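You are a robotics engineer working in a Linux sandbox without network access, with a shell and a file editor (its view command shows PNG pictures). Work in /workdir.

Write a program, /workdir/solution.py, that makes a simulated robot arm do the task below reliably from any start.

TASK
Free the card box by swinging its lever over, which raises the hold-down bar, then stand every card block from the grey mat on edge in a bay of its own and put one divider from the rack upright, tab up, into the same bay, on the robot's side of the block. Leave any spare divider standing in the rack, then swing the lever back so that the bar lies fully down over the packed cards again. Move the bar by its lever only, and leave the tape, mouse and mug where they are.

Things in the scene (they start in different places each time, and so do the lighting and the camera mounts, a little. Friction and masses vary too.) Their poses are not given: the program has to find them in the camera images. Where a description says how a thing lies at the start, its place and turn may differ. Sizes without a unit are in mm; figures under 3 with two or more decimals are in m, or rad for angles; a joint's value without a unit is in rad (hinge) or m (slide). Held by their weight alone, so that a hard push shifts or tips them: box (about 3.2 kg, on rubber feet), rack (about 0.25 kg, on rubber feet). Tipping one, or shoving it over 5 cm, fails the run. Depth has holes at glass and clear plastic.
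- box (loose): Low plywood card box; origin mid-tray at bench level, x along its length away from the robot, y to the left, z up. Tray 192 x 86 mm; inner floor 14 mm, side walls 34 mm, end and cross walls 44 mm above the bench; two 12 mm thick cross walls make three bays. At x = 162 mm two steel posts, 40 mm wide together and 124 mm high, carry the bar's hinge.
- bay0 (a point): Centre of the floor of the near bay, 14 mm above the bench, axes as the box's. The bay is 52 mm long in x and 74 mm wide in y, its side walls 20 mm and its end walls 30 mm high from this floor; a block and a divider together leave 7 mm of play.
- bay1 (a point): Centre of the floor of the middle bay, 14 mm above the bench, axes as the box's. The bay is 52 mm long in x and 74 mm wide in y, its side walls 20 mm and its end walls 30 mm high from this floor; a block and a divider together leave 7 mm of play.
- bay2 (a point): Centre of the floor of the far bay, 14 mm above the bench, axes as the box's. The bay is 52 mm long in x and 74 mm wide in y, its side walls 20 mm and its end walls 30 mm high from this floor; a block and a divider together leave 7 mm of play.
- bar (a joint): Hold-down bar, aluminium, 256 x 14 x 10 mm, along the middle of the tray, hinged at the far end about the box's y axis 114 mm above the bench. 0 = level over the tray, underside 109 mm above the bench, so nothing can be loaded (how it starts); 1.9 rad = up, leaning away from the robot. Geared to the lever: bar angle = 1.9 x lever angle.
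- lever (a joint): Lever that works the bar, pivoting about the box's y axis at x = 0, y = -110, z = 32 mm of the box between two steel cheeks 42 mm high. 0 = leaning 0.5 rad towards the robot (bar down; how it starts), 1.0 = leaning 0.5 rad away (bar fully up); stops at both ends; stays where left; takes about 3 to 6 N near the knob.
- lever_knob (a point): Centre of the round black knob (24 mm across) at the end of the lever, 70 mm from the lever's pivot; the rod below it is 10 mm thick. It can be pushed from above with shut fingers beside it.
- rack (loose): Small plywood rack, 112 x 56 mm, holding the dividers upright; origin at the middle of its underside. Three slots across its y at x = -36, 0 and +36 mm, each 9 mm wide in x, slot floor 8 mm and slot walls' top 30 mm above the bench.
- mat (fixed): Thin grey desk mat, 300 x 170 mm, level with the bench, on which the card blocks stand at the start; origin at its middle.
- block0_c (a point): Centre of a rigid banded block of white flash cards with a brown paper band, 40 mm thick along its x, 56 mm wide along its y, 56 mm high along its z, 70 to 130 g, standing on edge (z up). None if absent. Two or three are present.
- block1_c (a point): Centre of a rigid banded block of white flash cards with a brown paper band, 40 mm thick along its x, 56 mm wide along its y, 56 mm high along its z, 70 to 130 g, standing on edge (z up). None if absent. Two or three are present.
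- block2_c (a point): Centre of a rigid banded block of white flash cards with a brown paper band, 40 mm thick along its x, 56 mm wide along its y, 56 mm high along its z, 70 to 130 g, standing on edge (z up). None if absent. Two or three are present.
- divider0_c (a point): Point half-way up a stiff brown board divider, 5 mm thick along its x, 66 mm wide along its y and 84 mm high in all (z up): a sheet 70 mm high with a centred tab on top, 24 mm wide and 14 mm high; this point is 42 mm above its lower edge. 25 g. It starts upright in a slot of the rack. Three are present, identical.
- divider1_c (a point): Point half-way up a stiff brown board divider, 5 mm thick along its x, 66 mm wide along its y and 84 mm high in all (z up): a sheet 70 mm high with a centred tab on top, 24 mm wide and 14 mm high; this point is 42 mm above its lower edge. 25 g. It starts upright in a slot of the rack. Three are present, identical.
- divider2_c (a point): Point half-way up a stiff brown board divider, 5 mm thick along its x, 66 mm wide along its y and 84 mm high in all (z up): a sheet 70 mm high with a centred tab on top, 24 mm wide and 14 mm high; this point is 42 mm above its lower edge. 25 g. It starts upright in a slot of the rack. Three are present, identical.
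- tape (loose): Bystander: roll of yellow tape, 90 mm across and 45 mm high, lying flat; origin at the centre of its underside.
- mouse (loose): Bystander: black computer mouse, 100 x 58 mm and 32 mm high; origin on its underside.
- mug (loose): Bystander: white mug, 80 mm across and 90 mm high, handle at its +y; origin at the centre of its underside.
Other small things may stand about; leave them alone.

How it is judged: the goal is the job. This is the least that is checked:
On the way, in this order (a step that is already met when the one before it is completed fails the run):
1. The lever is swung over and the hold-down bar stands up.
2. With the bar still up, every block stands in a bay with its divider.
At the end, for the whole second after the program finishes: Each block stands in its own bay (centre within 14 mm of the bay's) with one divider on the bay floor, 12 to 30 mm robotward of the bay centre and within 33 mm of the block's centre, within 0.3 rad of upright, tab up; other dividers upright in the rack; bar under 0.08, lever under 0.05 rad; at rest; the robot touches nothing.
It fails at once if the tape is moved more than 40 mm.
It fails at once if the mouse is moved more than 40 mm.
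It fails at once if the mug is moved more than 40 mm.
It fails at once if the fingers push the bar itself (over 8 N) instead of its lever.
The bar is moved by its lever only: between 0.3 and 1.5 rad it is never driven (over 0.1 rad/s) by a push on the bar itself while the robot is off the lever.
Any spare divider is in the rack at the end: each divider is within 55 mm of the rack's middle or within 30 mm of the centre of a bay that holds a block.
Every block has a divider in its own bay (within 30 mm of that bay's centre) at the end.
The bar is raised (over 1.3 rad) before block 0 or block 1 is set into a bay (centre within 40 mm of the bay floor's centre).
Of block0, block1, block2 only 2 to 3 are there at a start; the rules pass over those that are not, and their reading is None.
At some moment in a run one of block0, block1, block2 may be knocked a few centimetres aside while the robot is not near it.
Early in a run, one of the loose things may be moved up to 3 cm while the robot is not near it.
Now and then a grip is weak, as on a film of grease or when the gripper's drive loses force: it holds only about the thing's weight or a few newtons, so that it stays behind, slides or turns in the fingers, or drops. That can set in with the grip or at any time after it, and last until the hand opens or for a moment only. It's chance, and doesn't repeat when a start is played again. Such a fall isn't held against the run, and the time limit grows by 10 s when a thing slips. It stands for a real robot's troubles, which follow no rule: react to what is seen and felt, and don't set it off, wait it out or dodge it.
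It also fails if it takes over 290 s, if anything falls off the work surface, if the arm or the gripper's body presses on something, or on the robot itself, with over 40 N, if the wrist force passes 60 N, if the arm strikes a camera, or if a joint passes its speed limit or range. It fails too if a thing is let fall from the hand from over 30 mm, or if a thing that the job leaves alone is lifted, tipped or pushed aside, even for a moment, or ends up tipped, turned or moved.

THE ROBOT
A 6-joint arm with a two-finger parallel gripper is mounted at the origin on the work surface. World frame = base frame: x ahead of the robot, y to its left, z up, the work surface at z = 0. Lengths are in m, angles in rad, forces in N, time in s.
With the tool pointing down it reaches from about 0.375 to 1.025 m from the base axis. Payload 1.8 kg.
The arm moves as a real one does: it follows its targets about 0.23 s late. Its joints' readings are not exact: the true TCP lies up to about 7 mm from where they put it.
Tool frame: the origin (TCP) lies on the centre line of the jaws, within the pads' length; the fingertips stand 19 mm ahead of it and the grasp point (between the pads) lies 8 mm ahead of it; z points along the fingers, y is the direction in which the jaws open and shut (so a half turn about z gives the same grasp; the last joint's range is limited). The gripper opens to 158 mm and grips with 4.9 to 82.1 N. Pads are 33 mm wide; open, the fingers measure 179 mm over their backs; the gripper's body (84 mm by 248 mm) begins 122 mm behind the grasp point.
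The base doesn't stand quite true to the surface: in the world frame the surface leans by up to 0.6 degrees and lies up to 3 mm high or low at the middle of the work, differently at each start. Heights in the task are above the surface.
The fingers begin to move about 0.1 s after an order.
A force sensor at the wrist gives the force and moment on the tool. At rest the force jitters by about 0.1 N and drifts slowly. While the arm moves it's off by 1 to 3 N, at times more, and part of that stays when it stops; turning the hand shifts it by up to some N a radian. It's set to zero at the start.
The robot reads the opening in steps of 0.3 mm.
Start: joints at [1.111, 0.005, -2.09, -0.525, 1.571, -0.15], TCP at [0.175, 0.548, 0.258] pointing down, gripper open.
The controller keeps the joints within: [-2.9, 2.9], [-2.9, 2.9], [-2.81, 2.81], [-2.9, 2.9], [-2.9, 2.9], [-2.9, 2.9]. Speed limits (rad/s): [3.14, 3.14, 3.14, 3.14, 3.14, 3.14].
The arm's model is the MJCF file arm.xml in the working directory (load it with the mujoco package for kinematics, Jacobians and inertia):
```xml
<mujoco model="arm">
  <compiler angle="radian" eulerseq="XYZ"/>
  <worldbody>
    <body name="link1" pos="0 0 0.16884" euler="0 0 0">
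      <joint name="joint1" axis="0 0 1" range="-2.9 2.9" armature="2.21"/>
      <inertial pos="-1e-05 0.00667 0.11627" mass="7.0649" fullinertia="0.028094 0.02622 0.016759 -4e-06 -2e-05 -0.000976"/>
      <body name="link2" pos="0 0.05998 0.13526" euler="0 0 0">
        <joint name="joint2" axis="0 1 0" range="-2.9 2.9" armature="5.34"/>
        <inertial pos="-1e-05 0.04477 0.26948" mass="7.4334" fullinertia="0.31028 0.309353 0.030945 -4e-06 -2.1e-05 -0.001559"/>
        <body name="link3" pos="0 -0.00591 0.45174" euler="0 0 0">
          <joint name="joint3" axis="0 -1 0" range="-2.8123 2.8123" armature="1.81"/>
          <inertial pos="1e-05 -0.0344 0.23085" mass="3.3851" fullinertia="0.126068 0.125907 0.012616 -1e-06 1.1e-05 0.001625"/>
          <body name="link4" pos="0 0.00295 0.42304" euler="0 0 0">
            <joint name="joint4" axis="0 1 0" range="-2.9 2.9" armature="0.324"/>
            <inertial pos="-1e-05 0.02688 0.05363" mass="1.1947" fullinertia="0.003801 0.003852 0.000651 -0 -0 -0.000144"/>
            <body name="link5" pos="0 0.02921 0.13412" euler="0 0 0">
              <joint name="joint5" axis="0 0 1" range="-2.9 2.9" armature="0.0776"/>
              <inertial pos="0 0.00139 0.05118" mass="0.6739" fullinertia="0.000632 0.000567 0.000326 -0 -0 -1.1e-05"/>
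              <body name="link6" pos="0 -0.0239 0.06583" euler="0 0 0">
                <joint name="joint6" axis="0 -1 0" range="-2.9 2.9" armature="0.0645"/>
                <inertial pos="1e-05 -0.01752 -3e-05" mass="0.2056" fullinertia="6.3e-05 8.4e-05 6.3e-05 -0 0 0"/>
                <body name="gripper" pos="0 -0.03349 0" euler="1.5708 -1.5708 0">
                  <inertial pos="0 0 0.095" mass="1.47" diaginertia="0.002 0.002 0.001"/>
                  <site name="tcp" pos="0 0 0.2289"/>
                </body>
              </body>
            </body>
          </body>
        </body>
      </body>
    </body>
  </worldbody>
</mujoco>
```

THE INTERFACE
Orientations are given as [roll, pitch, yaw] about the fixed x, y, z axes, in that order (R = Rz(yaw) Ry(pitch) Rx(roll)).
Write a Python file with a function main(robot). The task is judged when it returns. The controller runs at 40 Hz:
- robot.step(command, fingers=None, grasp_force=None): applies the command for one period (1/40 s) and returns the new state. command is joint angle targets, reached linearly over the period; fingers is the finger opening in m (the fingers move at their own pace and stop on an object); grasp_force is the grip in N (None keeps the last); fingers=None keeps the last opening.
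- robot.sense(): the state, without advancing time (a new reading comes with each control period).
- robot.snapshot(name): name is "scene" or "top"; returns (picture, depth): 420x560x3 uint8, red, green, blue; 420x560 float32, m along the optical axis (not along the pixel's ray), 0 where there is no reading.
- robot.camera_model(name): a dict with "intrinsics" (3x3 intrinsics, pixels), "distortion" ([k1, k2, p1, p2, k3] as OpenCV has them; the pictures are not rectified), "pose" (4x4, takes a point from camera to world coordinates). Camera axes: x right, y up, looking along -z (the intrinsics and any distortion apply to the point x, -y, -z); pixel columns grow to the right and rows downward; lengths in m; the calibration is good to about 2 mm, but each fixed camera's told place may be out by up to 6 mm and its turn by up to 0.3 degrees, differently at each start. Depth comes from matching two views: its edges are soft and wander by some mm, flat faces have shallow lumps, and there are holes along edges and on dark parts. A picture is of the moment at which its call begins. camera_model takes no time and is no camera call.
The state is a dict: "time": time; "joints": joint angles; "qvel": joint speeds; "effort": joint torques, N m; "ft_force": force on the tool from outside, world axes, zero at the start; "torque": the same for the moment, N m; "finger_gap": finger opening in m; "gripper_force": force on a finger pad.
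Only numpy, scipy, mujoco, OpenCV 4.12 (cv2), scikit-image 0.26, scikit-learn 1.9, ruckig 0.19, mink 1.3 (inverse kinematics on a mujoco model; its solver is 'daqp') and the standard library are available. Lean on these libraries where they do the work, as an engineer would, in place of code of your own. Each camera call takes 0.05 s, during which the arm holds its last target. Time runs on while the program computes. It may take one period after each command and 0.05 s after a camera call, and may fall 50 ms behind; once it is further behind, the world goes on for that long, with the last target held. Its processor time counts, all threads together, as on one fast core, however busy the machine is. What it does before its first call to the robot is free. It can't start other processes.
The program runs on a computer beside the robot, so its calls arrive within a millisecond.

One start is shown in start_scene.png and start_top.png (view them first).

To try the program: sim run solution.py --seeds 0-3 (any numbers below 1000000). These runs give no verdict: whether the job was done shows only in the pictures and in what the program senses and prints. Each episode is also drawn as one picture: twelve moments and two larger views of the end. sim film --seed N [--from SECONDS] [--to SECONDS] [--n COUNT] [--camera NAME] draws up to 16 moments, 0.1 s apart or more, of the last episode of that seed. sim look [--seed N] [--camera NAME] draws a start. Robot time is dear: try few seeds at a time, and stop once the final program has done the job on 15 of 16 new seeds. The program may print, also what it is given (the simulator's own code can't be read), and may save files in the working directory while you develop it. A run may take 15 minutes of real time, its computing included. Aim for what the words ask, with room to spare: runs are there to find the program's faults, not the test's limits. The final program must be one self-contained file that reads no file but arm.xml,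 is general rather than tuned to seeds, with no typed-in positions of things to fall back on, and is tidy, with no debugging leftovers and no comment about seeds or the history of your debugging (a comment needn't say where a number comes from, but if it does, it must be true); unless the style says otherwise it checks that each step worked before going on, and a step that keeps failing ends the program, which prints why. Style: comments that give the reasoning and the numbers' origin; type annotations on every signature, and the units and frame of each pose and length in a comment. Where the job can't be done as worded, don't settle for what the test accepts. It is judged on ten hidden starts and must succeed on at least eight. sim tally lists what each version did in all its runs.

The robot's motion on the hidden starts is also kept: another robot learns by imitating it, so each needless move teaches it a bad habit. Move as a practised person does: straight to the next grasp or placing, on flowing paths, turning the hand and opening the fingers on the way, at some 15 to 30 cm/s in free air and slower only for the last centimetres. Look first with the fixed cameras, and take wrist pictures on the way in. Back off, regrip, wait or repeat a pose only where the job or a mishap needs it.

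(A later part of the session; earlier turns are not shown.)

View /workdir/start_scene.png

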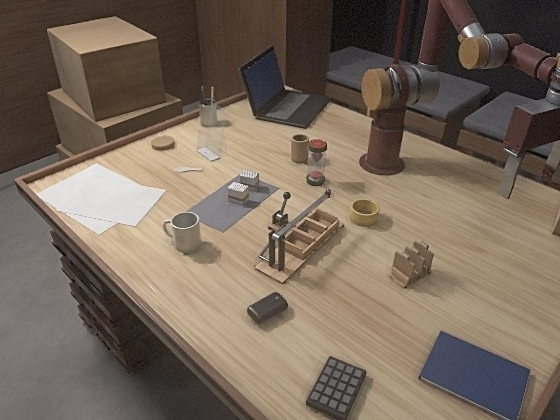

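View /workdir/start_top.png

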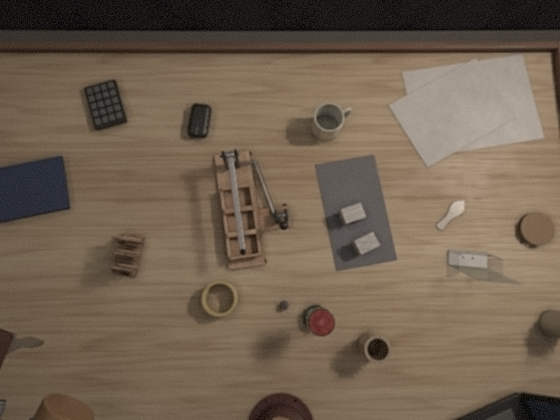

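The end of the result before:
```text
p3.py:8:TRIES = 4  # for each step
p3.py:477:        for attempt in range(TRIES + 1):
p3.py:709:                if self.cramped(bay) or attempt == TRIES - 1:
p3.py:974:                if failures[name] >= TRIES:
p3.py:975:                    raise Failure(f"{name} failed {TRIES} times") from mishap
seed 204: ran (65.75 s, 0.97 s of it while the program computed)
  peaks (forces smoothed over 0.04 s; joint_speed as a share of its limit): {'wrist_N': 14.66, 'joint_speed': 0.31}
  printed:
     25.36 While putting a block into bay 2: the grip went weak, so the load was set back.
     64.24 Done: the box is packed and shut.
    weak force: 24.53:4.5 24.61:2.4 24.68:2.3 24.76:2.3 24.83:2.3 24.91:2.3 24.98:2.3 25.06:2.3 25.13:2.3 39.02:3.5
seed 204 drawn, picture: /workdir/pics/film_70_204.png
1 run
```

```bash
cd /workdir; cat dev/fin.py | head -30; python dev/fin.py 204,203,100,101
```

View /workdir/pics/a.png

```text
import sys; from ov import *
# close-up of the bays: last top and scene pictures, with the bar down
out=[]
for s in sys.argv[1].split(','):
    d,S=loadrun(s); f=[f for f in d['fits'] if f['n'] in(10,11)][-1]
    for n,k in (('scene',-3),('scene',-1),('top',-1)):
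        x=[x for x in S if x[0]==n][k if k==-1 else -2]; c=Camera(n,d['cams'][n]).project(apply(f['p'],[-.01,0,.06]))[0].astype(int); r=36 if n=='scene' else 46
        im=cv2.resize(cv2.copyMakeBorder(x[2][0],r,r,r,r,0)[c[1]:c[1]+2*r,c[0]:c[0]+2*r,::-1],(330,330),interpolation=cv2.INTER_CUBIC); im=cv2.convertScaleAbs(im,alpha=1.15); cv2.putText(im,f"{s} {x[1]['time']:.1f}",(5,20),0,.6,(0,255,255),2); out.append(im)
grid(out,6)
```

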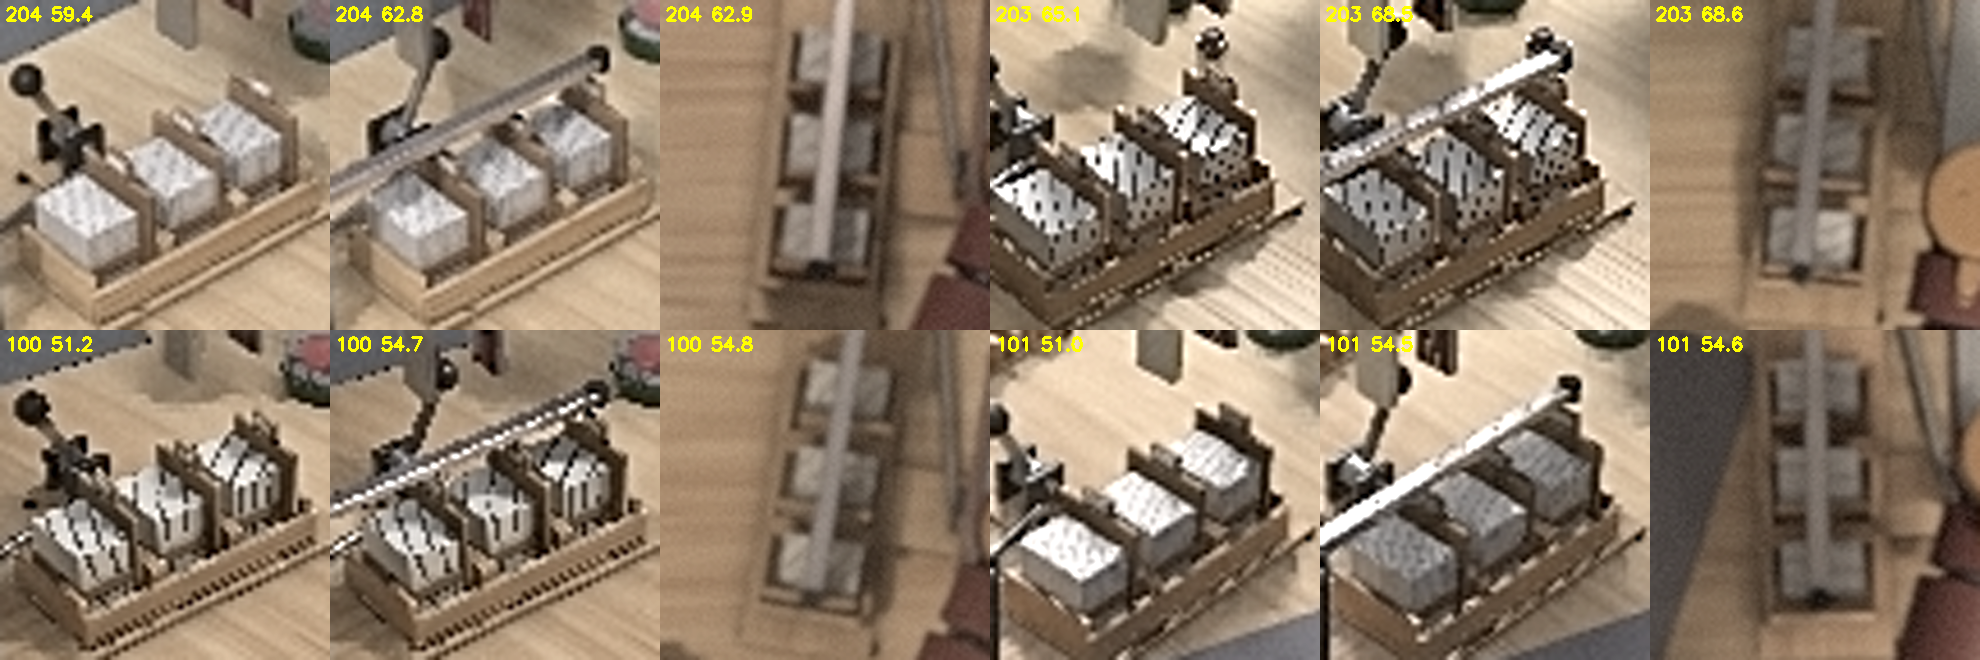

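```bash
cd /workdir; cat dev/p1.py dev/p2.py dev/p3.py > solution.py; awk 'length>120' solution.py; grep -n "print(" solution.py; md5sum solution.py; sim run solution.py --seeds 300-303
```

```text
1853:                print(f"While {name}: {mishap}.")
1867:        print("Done: the box is packed and shut.")
1869:        print(f"Stopped: {failure}.")
01129ebe3ca92cb33551f6701239fcf1  solution.py
seed 300: ran (44.48 s, 0.88 s of it while the program computed)
  peaks (forces smoothed over 0.04 s; joint_speed as a share of its limit): {'wrist_N': 16.85, 'joint_speed': 0.46}
  printed:
    Done: the box is packed and shut.
seed 301: ran (44.36 s, 0.86 s of it while the program computed)
  peaks (forces smoothed over 0.04 s; joint_speed as a share of its limit): {'wrist_N': 19.79, 'joint_speed': 0.46}
  printed:
    Done: the box is packed and shut.
seed 302: ran (45.17 s, 0.49 s of it while the program computed)
  peaks (forces smoothed over 0.04 s; joint_speed as a share of its limit): {'wrist_N': 15.65, 'joint_speed': 0.41}
  printed:
    Done: the box is packed and shut.
seed 303: ran (61.19 s, 0.49 s of it while the program computed)
  peaks (forces smoothed over 0.04 s; joint_speed as a share of its limit): {'wrist_N': 14.91, 'joint_speed': 0.62}
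  printed:
    While putting in divider 2: the grip went weak, so the load was set back.
    Done: the box is packed and shut.
seed 300 drawn, picture: /workdir/pics/film_74_300.png
seed 301 drawn, picture: /workdir/pics/film_74_301.png
seed 302 drawn, picture: /workdir/pics/film_74_302.png
seed 303 drawn, picture: /workdir/pics/film_74_303.png
4 run
```

View /workdir/pics/film_74_300.png

```bash
cd /workdir; python -c "
import cv2; print(cv2.imread('pics/film_74_300.png').shape)"
```

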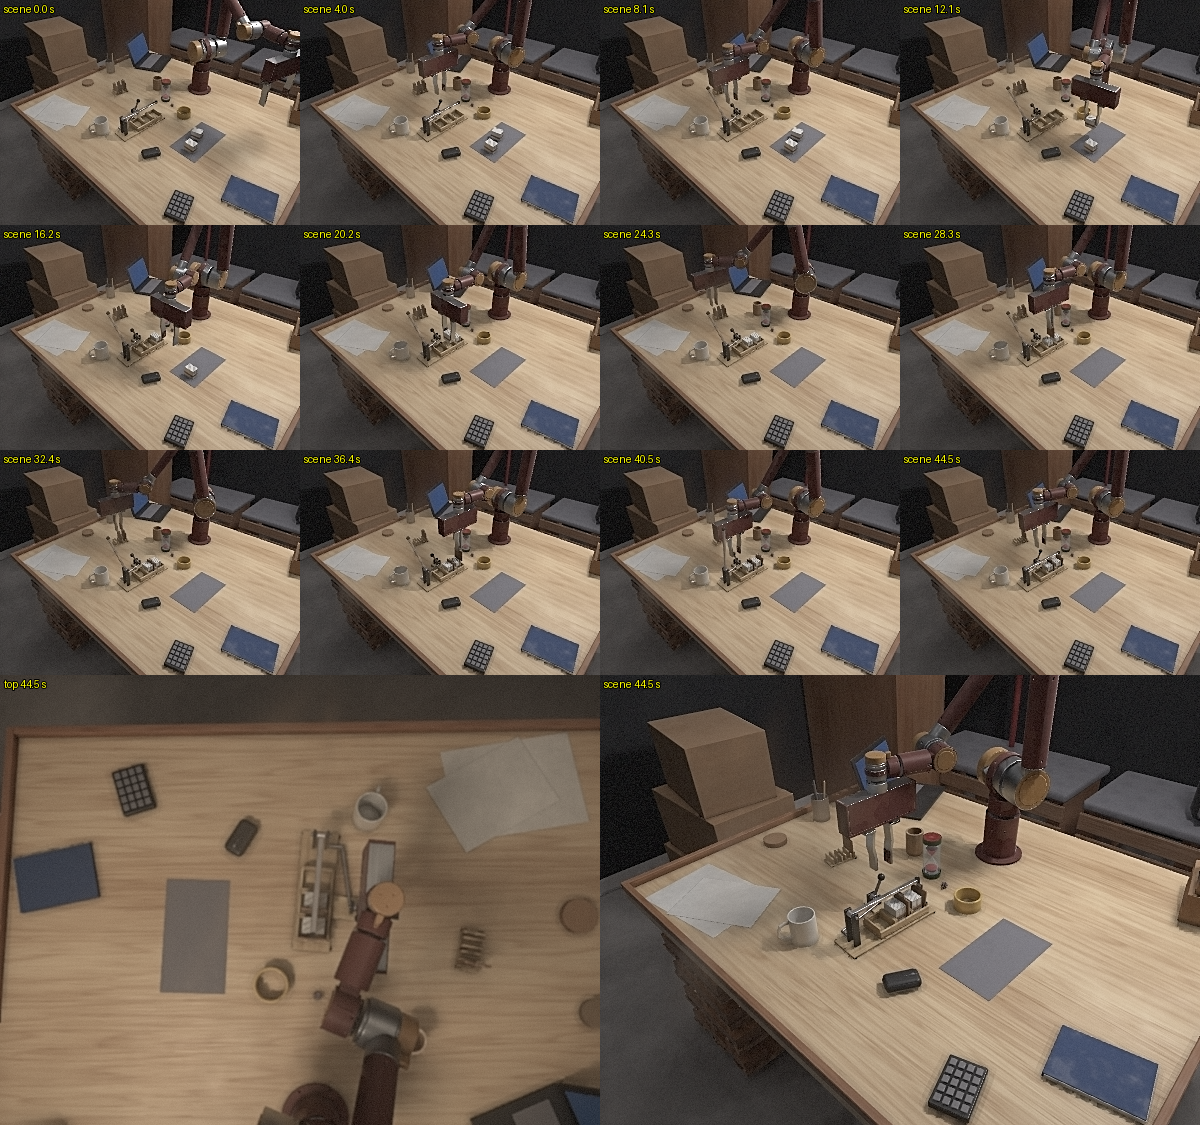

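```text
(1125, 1200, 3)
```

```bash
cd /workdir; cat > dev/crop.py <<'E'
import sys,glob,cv2,numpy as np
rows=[]
for s in sys.argv[1].split(','):
    im=cv2.imread(max(glob.glob(f'/workdir/pics/film_*_{s}.png'),key=lambda p:int(p.split('_')[-2])))
    a=cv2.resize(im[55:185,60:260],(646,420),interpolation=cv2.INTER_CUBIC)
    b=cv2.resize(im[675+130:675+340,600+150:600+470],(640,420),interpolation=cv2.INTER_CUBIC)
    c=cv2.resize(im[675+130:675+340,130:500],(740,420),interpolation=cv2.INTER_CUBIC)
    r=np.hstack([a,b,c]); cv2.putText(r,s,(5,30),0,1,(0,255,255),2); rows.append(cv2.convertScaleAbs(r,alpha=1.15))
cv2.imwrite('/workdir/pics/a.png',np.vstack(rows))
E
sim run solution.py --seeds 304-307; python dev/crop.py 300,301,302,303
```

View /workdir/pics/a.png

```text
seed 304: ran (59.33 s, 0.43 s of it while the program computed)
  peaks (forces smoothed over 0.04 s; joint_speed as a share of its limit): {'wrist_N': 18.32, 'joint_speed': 0.33}
  printed:
    Done: the box is packed and shut.
seed 305: ran (56.46 s, 1.11 s of it while the program computed)
  peaks (forces smoothed over 0.04 s; joint_speed as a share of its limit): {'wrist_N': 16.13, 'joint_speed': 0.64}
  printed:
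    Done: the box is packed and shut.
seed 306: ran (64.38 s, 0.75 s of it while the program computed)
  peaks (forces smoothed over 0.04 s; joint_speed as a share of its limit): {'wrist_N': 20.51, 'joint_speed': 0.52}
  printed:
    Done: the box is packed and shut.
seed 307: ran (52.81 s, 0.33 s of it while the program computed)
  peaks (forces smoothed over 0.04 s; joint_speed as a share of its limit): {'wrist_N': 14.99, 'joint_speed': 0.53}
  printed:
    While opening the box: the box has been moved.
    While putting in divider 2: the grip went weak, so the load was set back.
    Done: the box is packed and shut.
seed 304 drawn, picture: /workdir/pics/film_78_304.png
seed 305 drawn, picture: /workdir/pics/film_78_305.png
seed 306 drawn, picture: /workdir/pics/film_78_306.png
seed 307 drawn, picture: /workdir/pics/film_78_307.png
4 run
```

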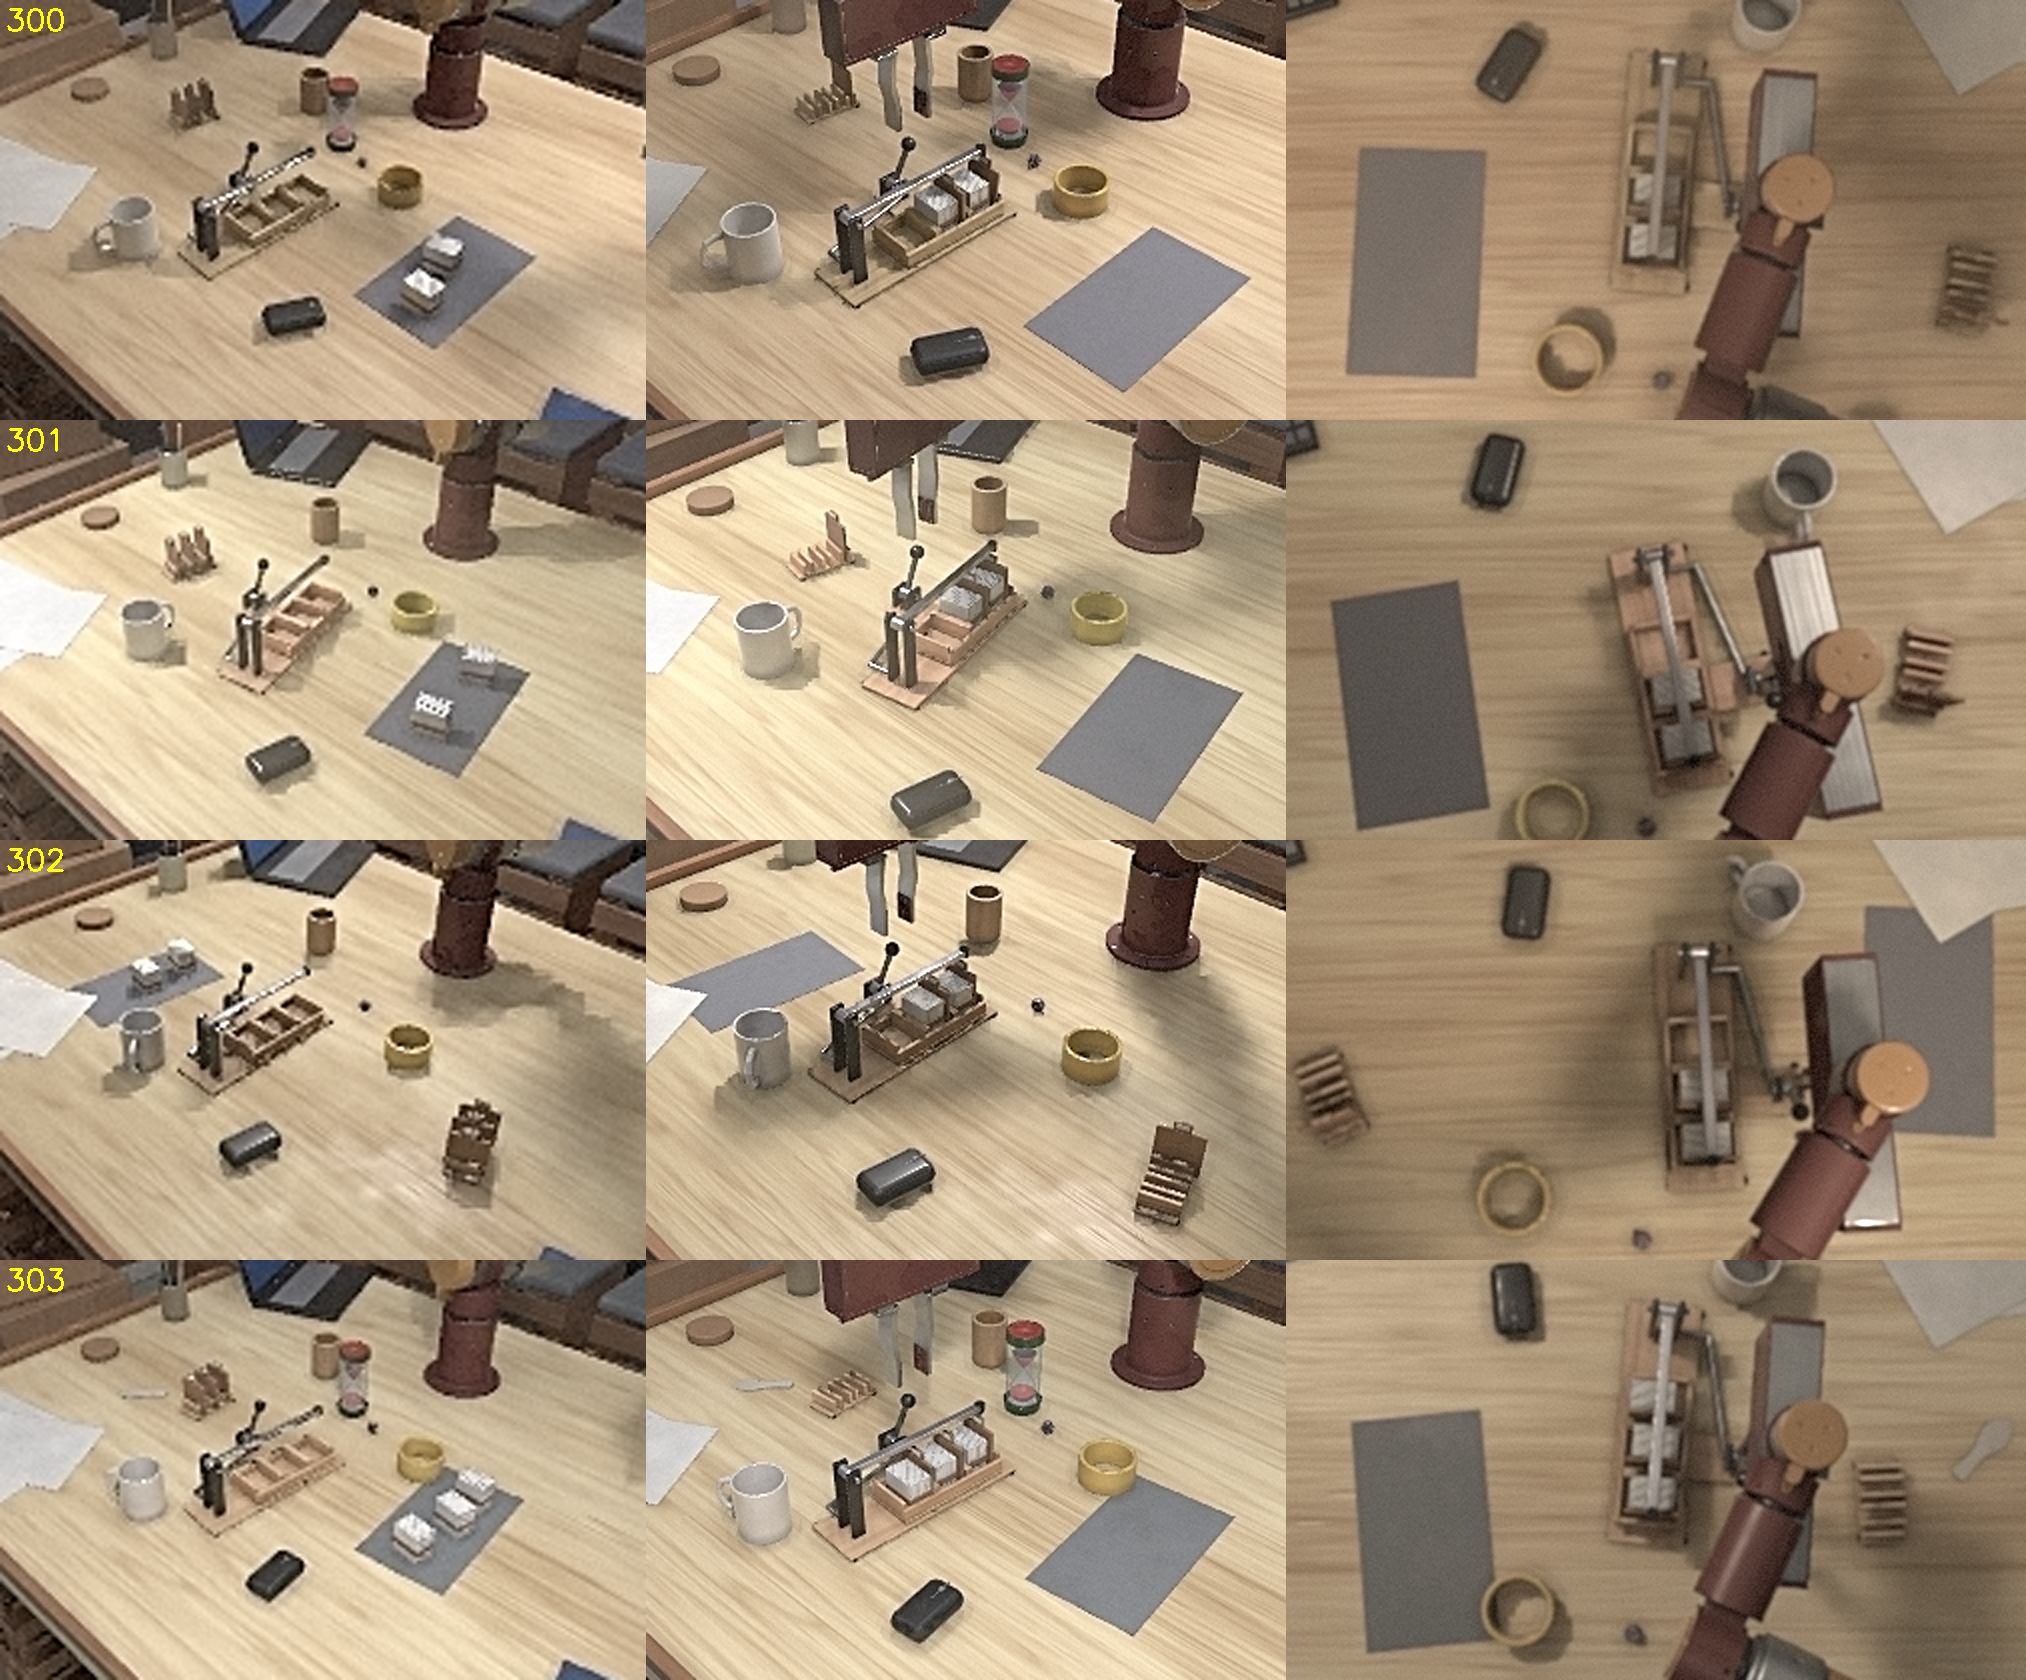

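```bash
cd /workdir; sim run solution.py --seeds 308-311; python dev/crop.py 304,305,306,307
```

View /workdir/pics/a.png

```text
seed 308: ran (64.08 s, 1.1 s of it while the program computed)
  peaks (forces smoothed over 0.04 s; joint_speed as a share of its limit): {'wrist_N': 14.98, 'joint_speed': 0.37}
  printed:
    While putting in divider 1: the grip went weak, so the load was set back.
    Done: the box is packed and shut.
seed 309: ran (75.49 s, 0.64 s of it while the program computed)
  peaks (forces smoothed over 0.04 s; joint_speed as a share of its limit): {'wrist_N': 17.82, 'joint_speed': 0.48}
  printed:
    While making room for the divider in bay 0: the grip went weak, so the load was set back.
    Done: the box is packed and shut.
seed 310: ran (40.9 s, 0.5 s of it while the program computed)
  peaks (forces smoothed over 0.04 s; joint_speed as a share of its limit): {'wrist_N': 13.91, 'joint_speed': 0.37}
  printed:
    Done: the box is packed and shut.
seed 311: ran (60.5 s, 1.27 s of it while the program computed)
  peaks (forces smoothed over 0.04 s; joint_speed as a share of its limit): {'wrist_N': 13.98, 'joint_speed': 0.48}
  printed:
    Done: the box is packed and shut.
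seed 308 drawn, picture: /workdir/pics/film_82_308.png
seed 309 drawn, picture: /workdir/pics/film_82_309.png
seed 310 drawn, picture: /workdir/pics/film_82_310.png
seed 311 drawn, picture: /workdir/pics/film_82_311.png
4 run
```

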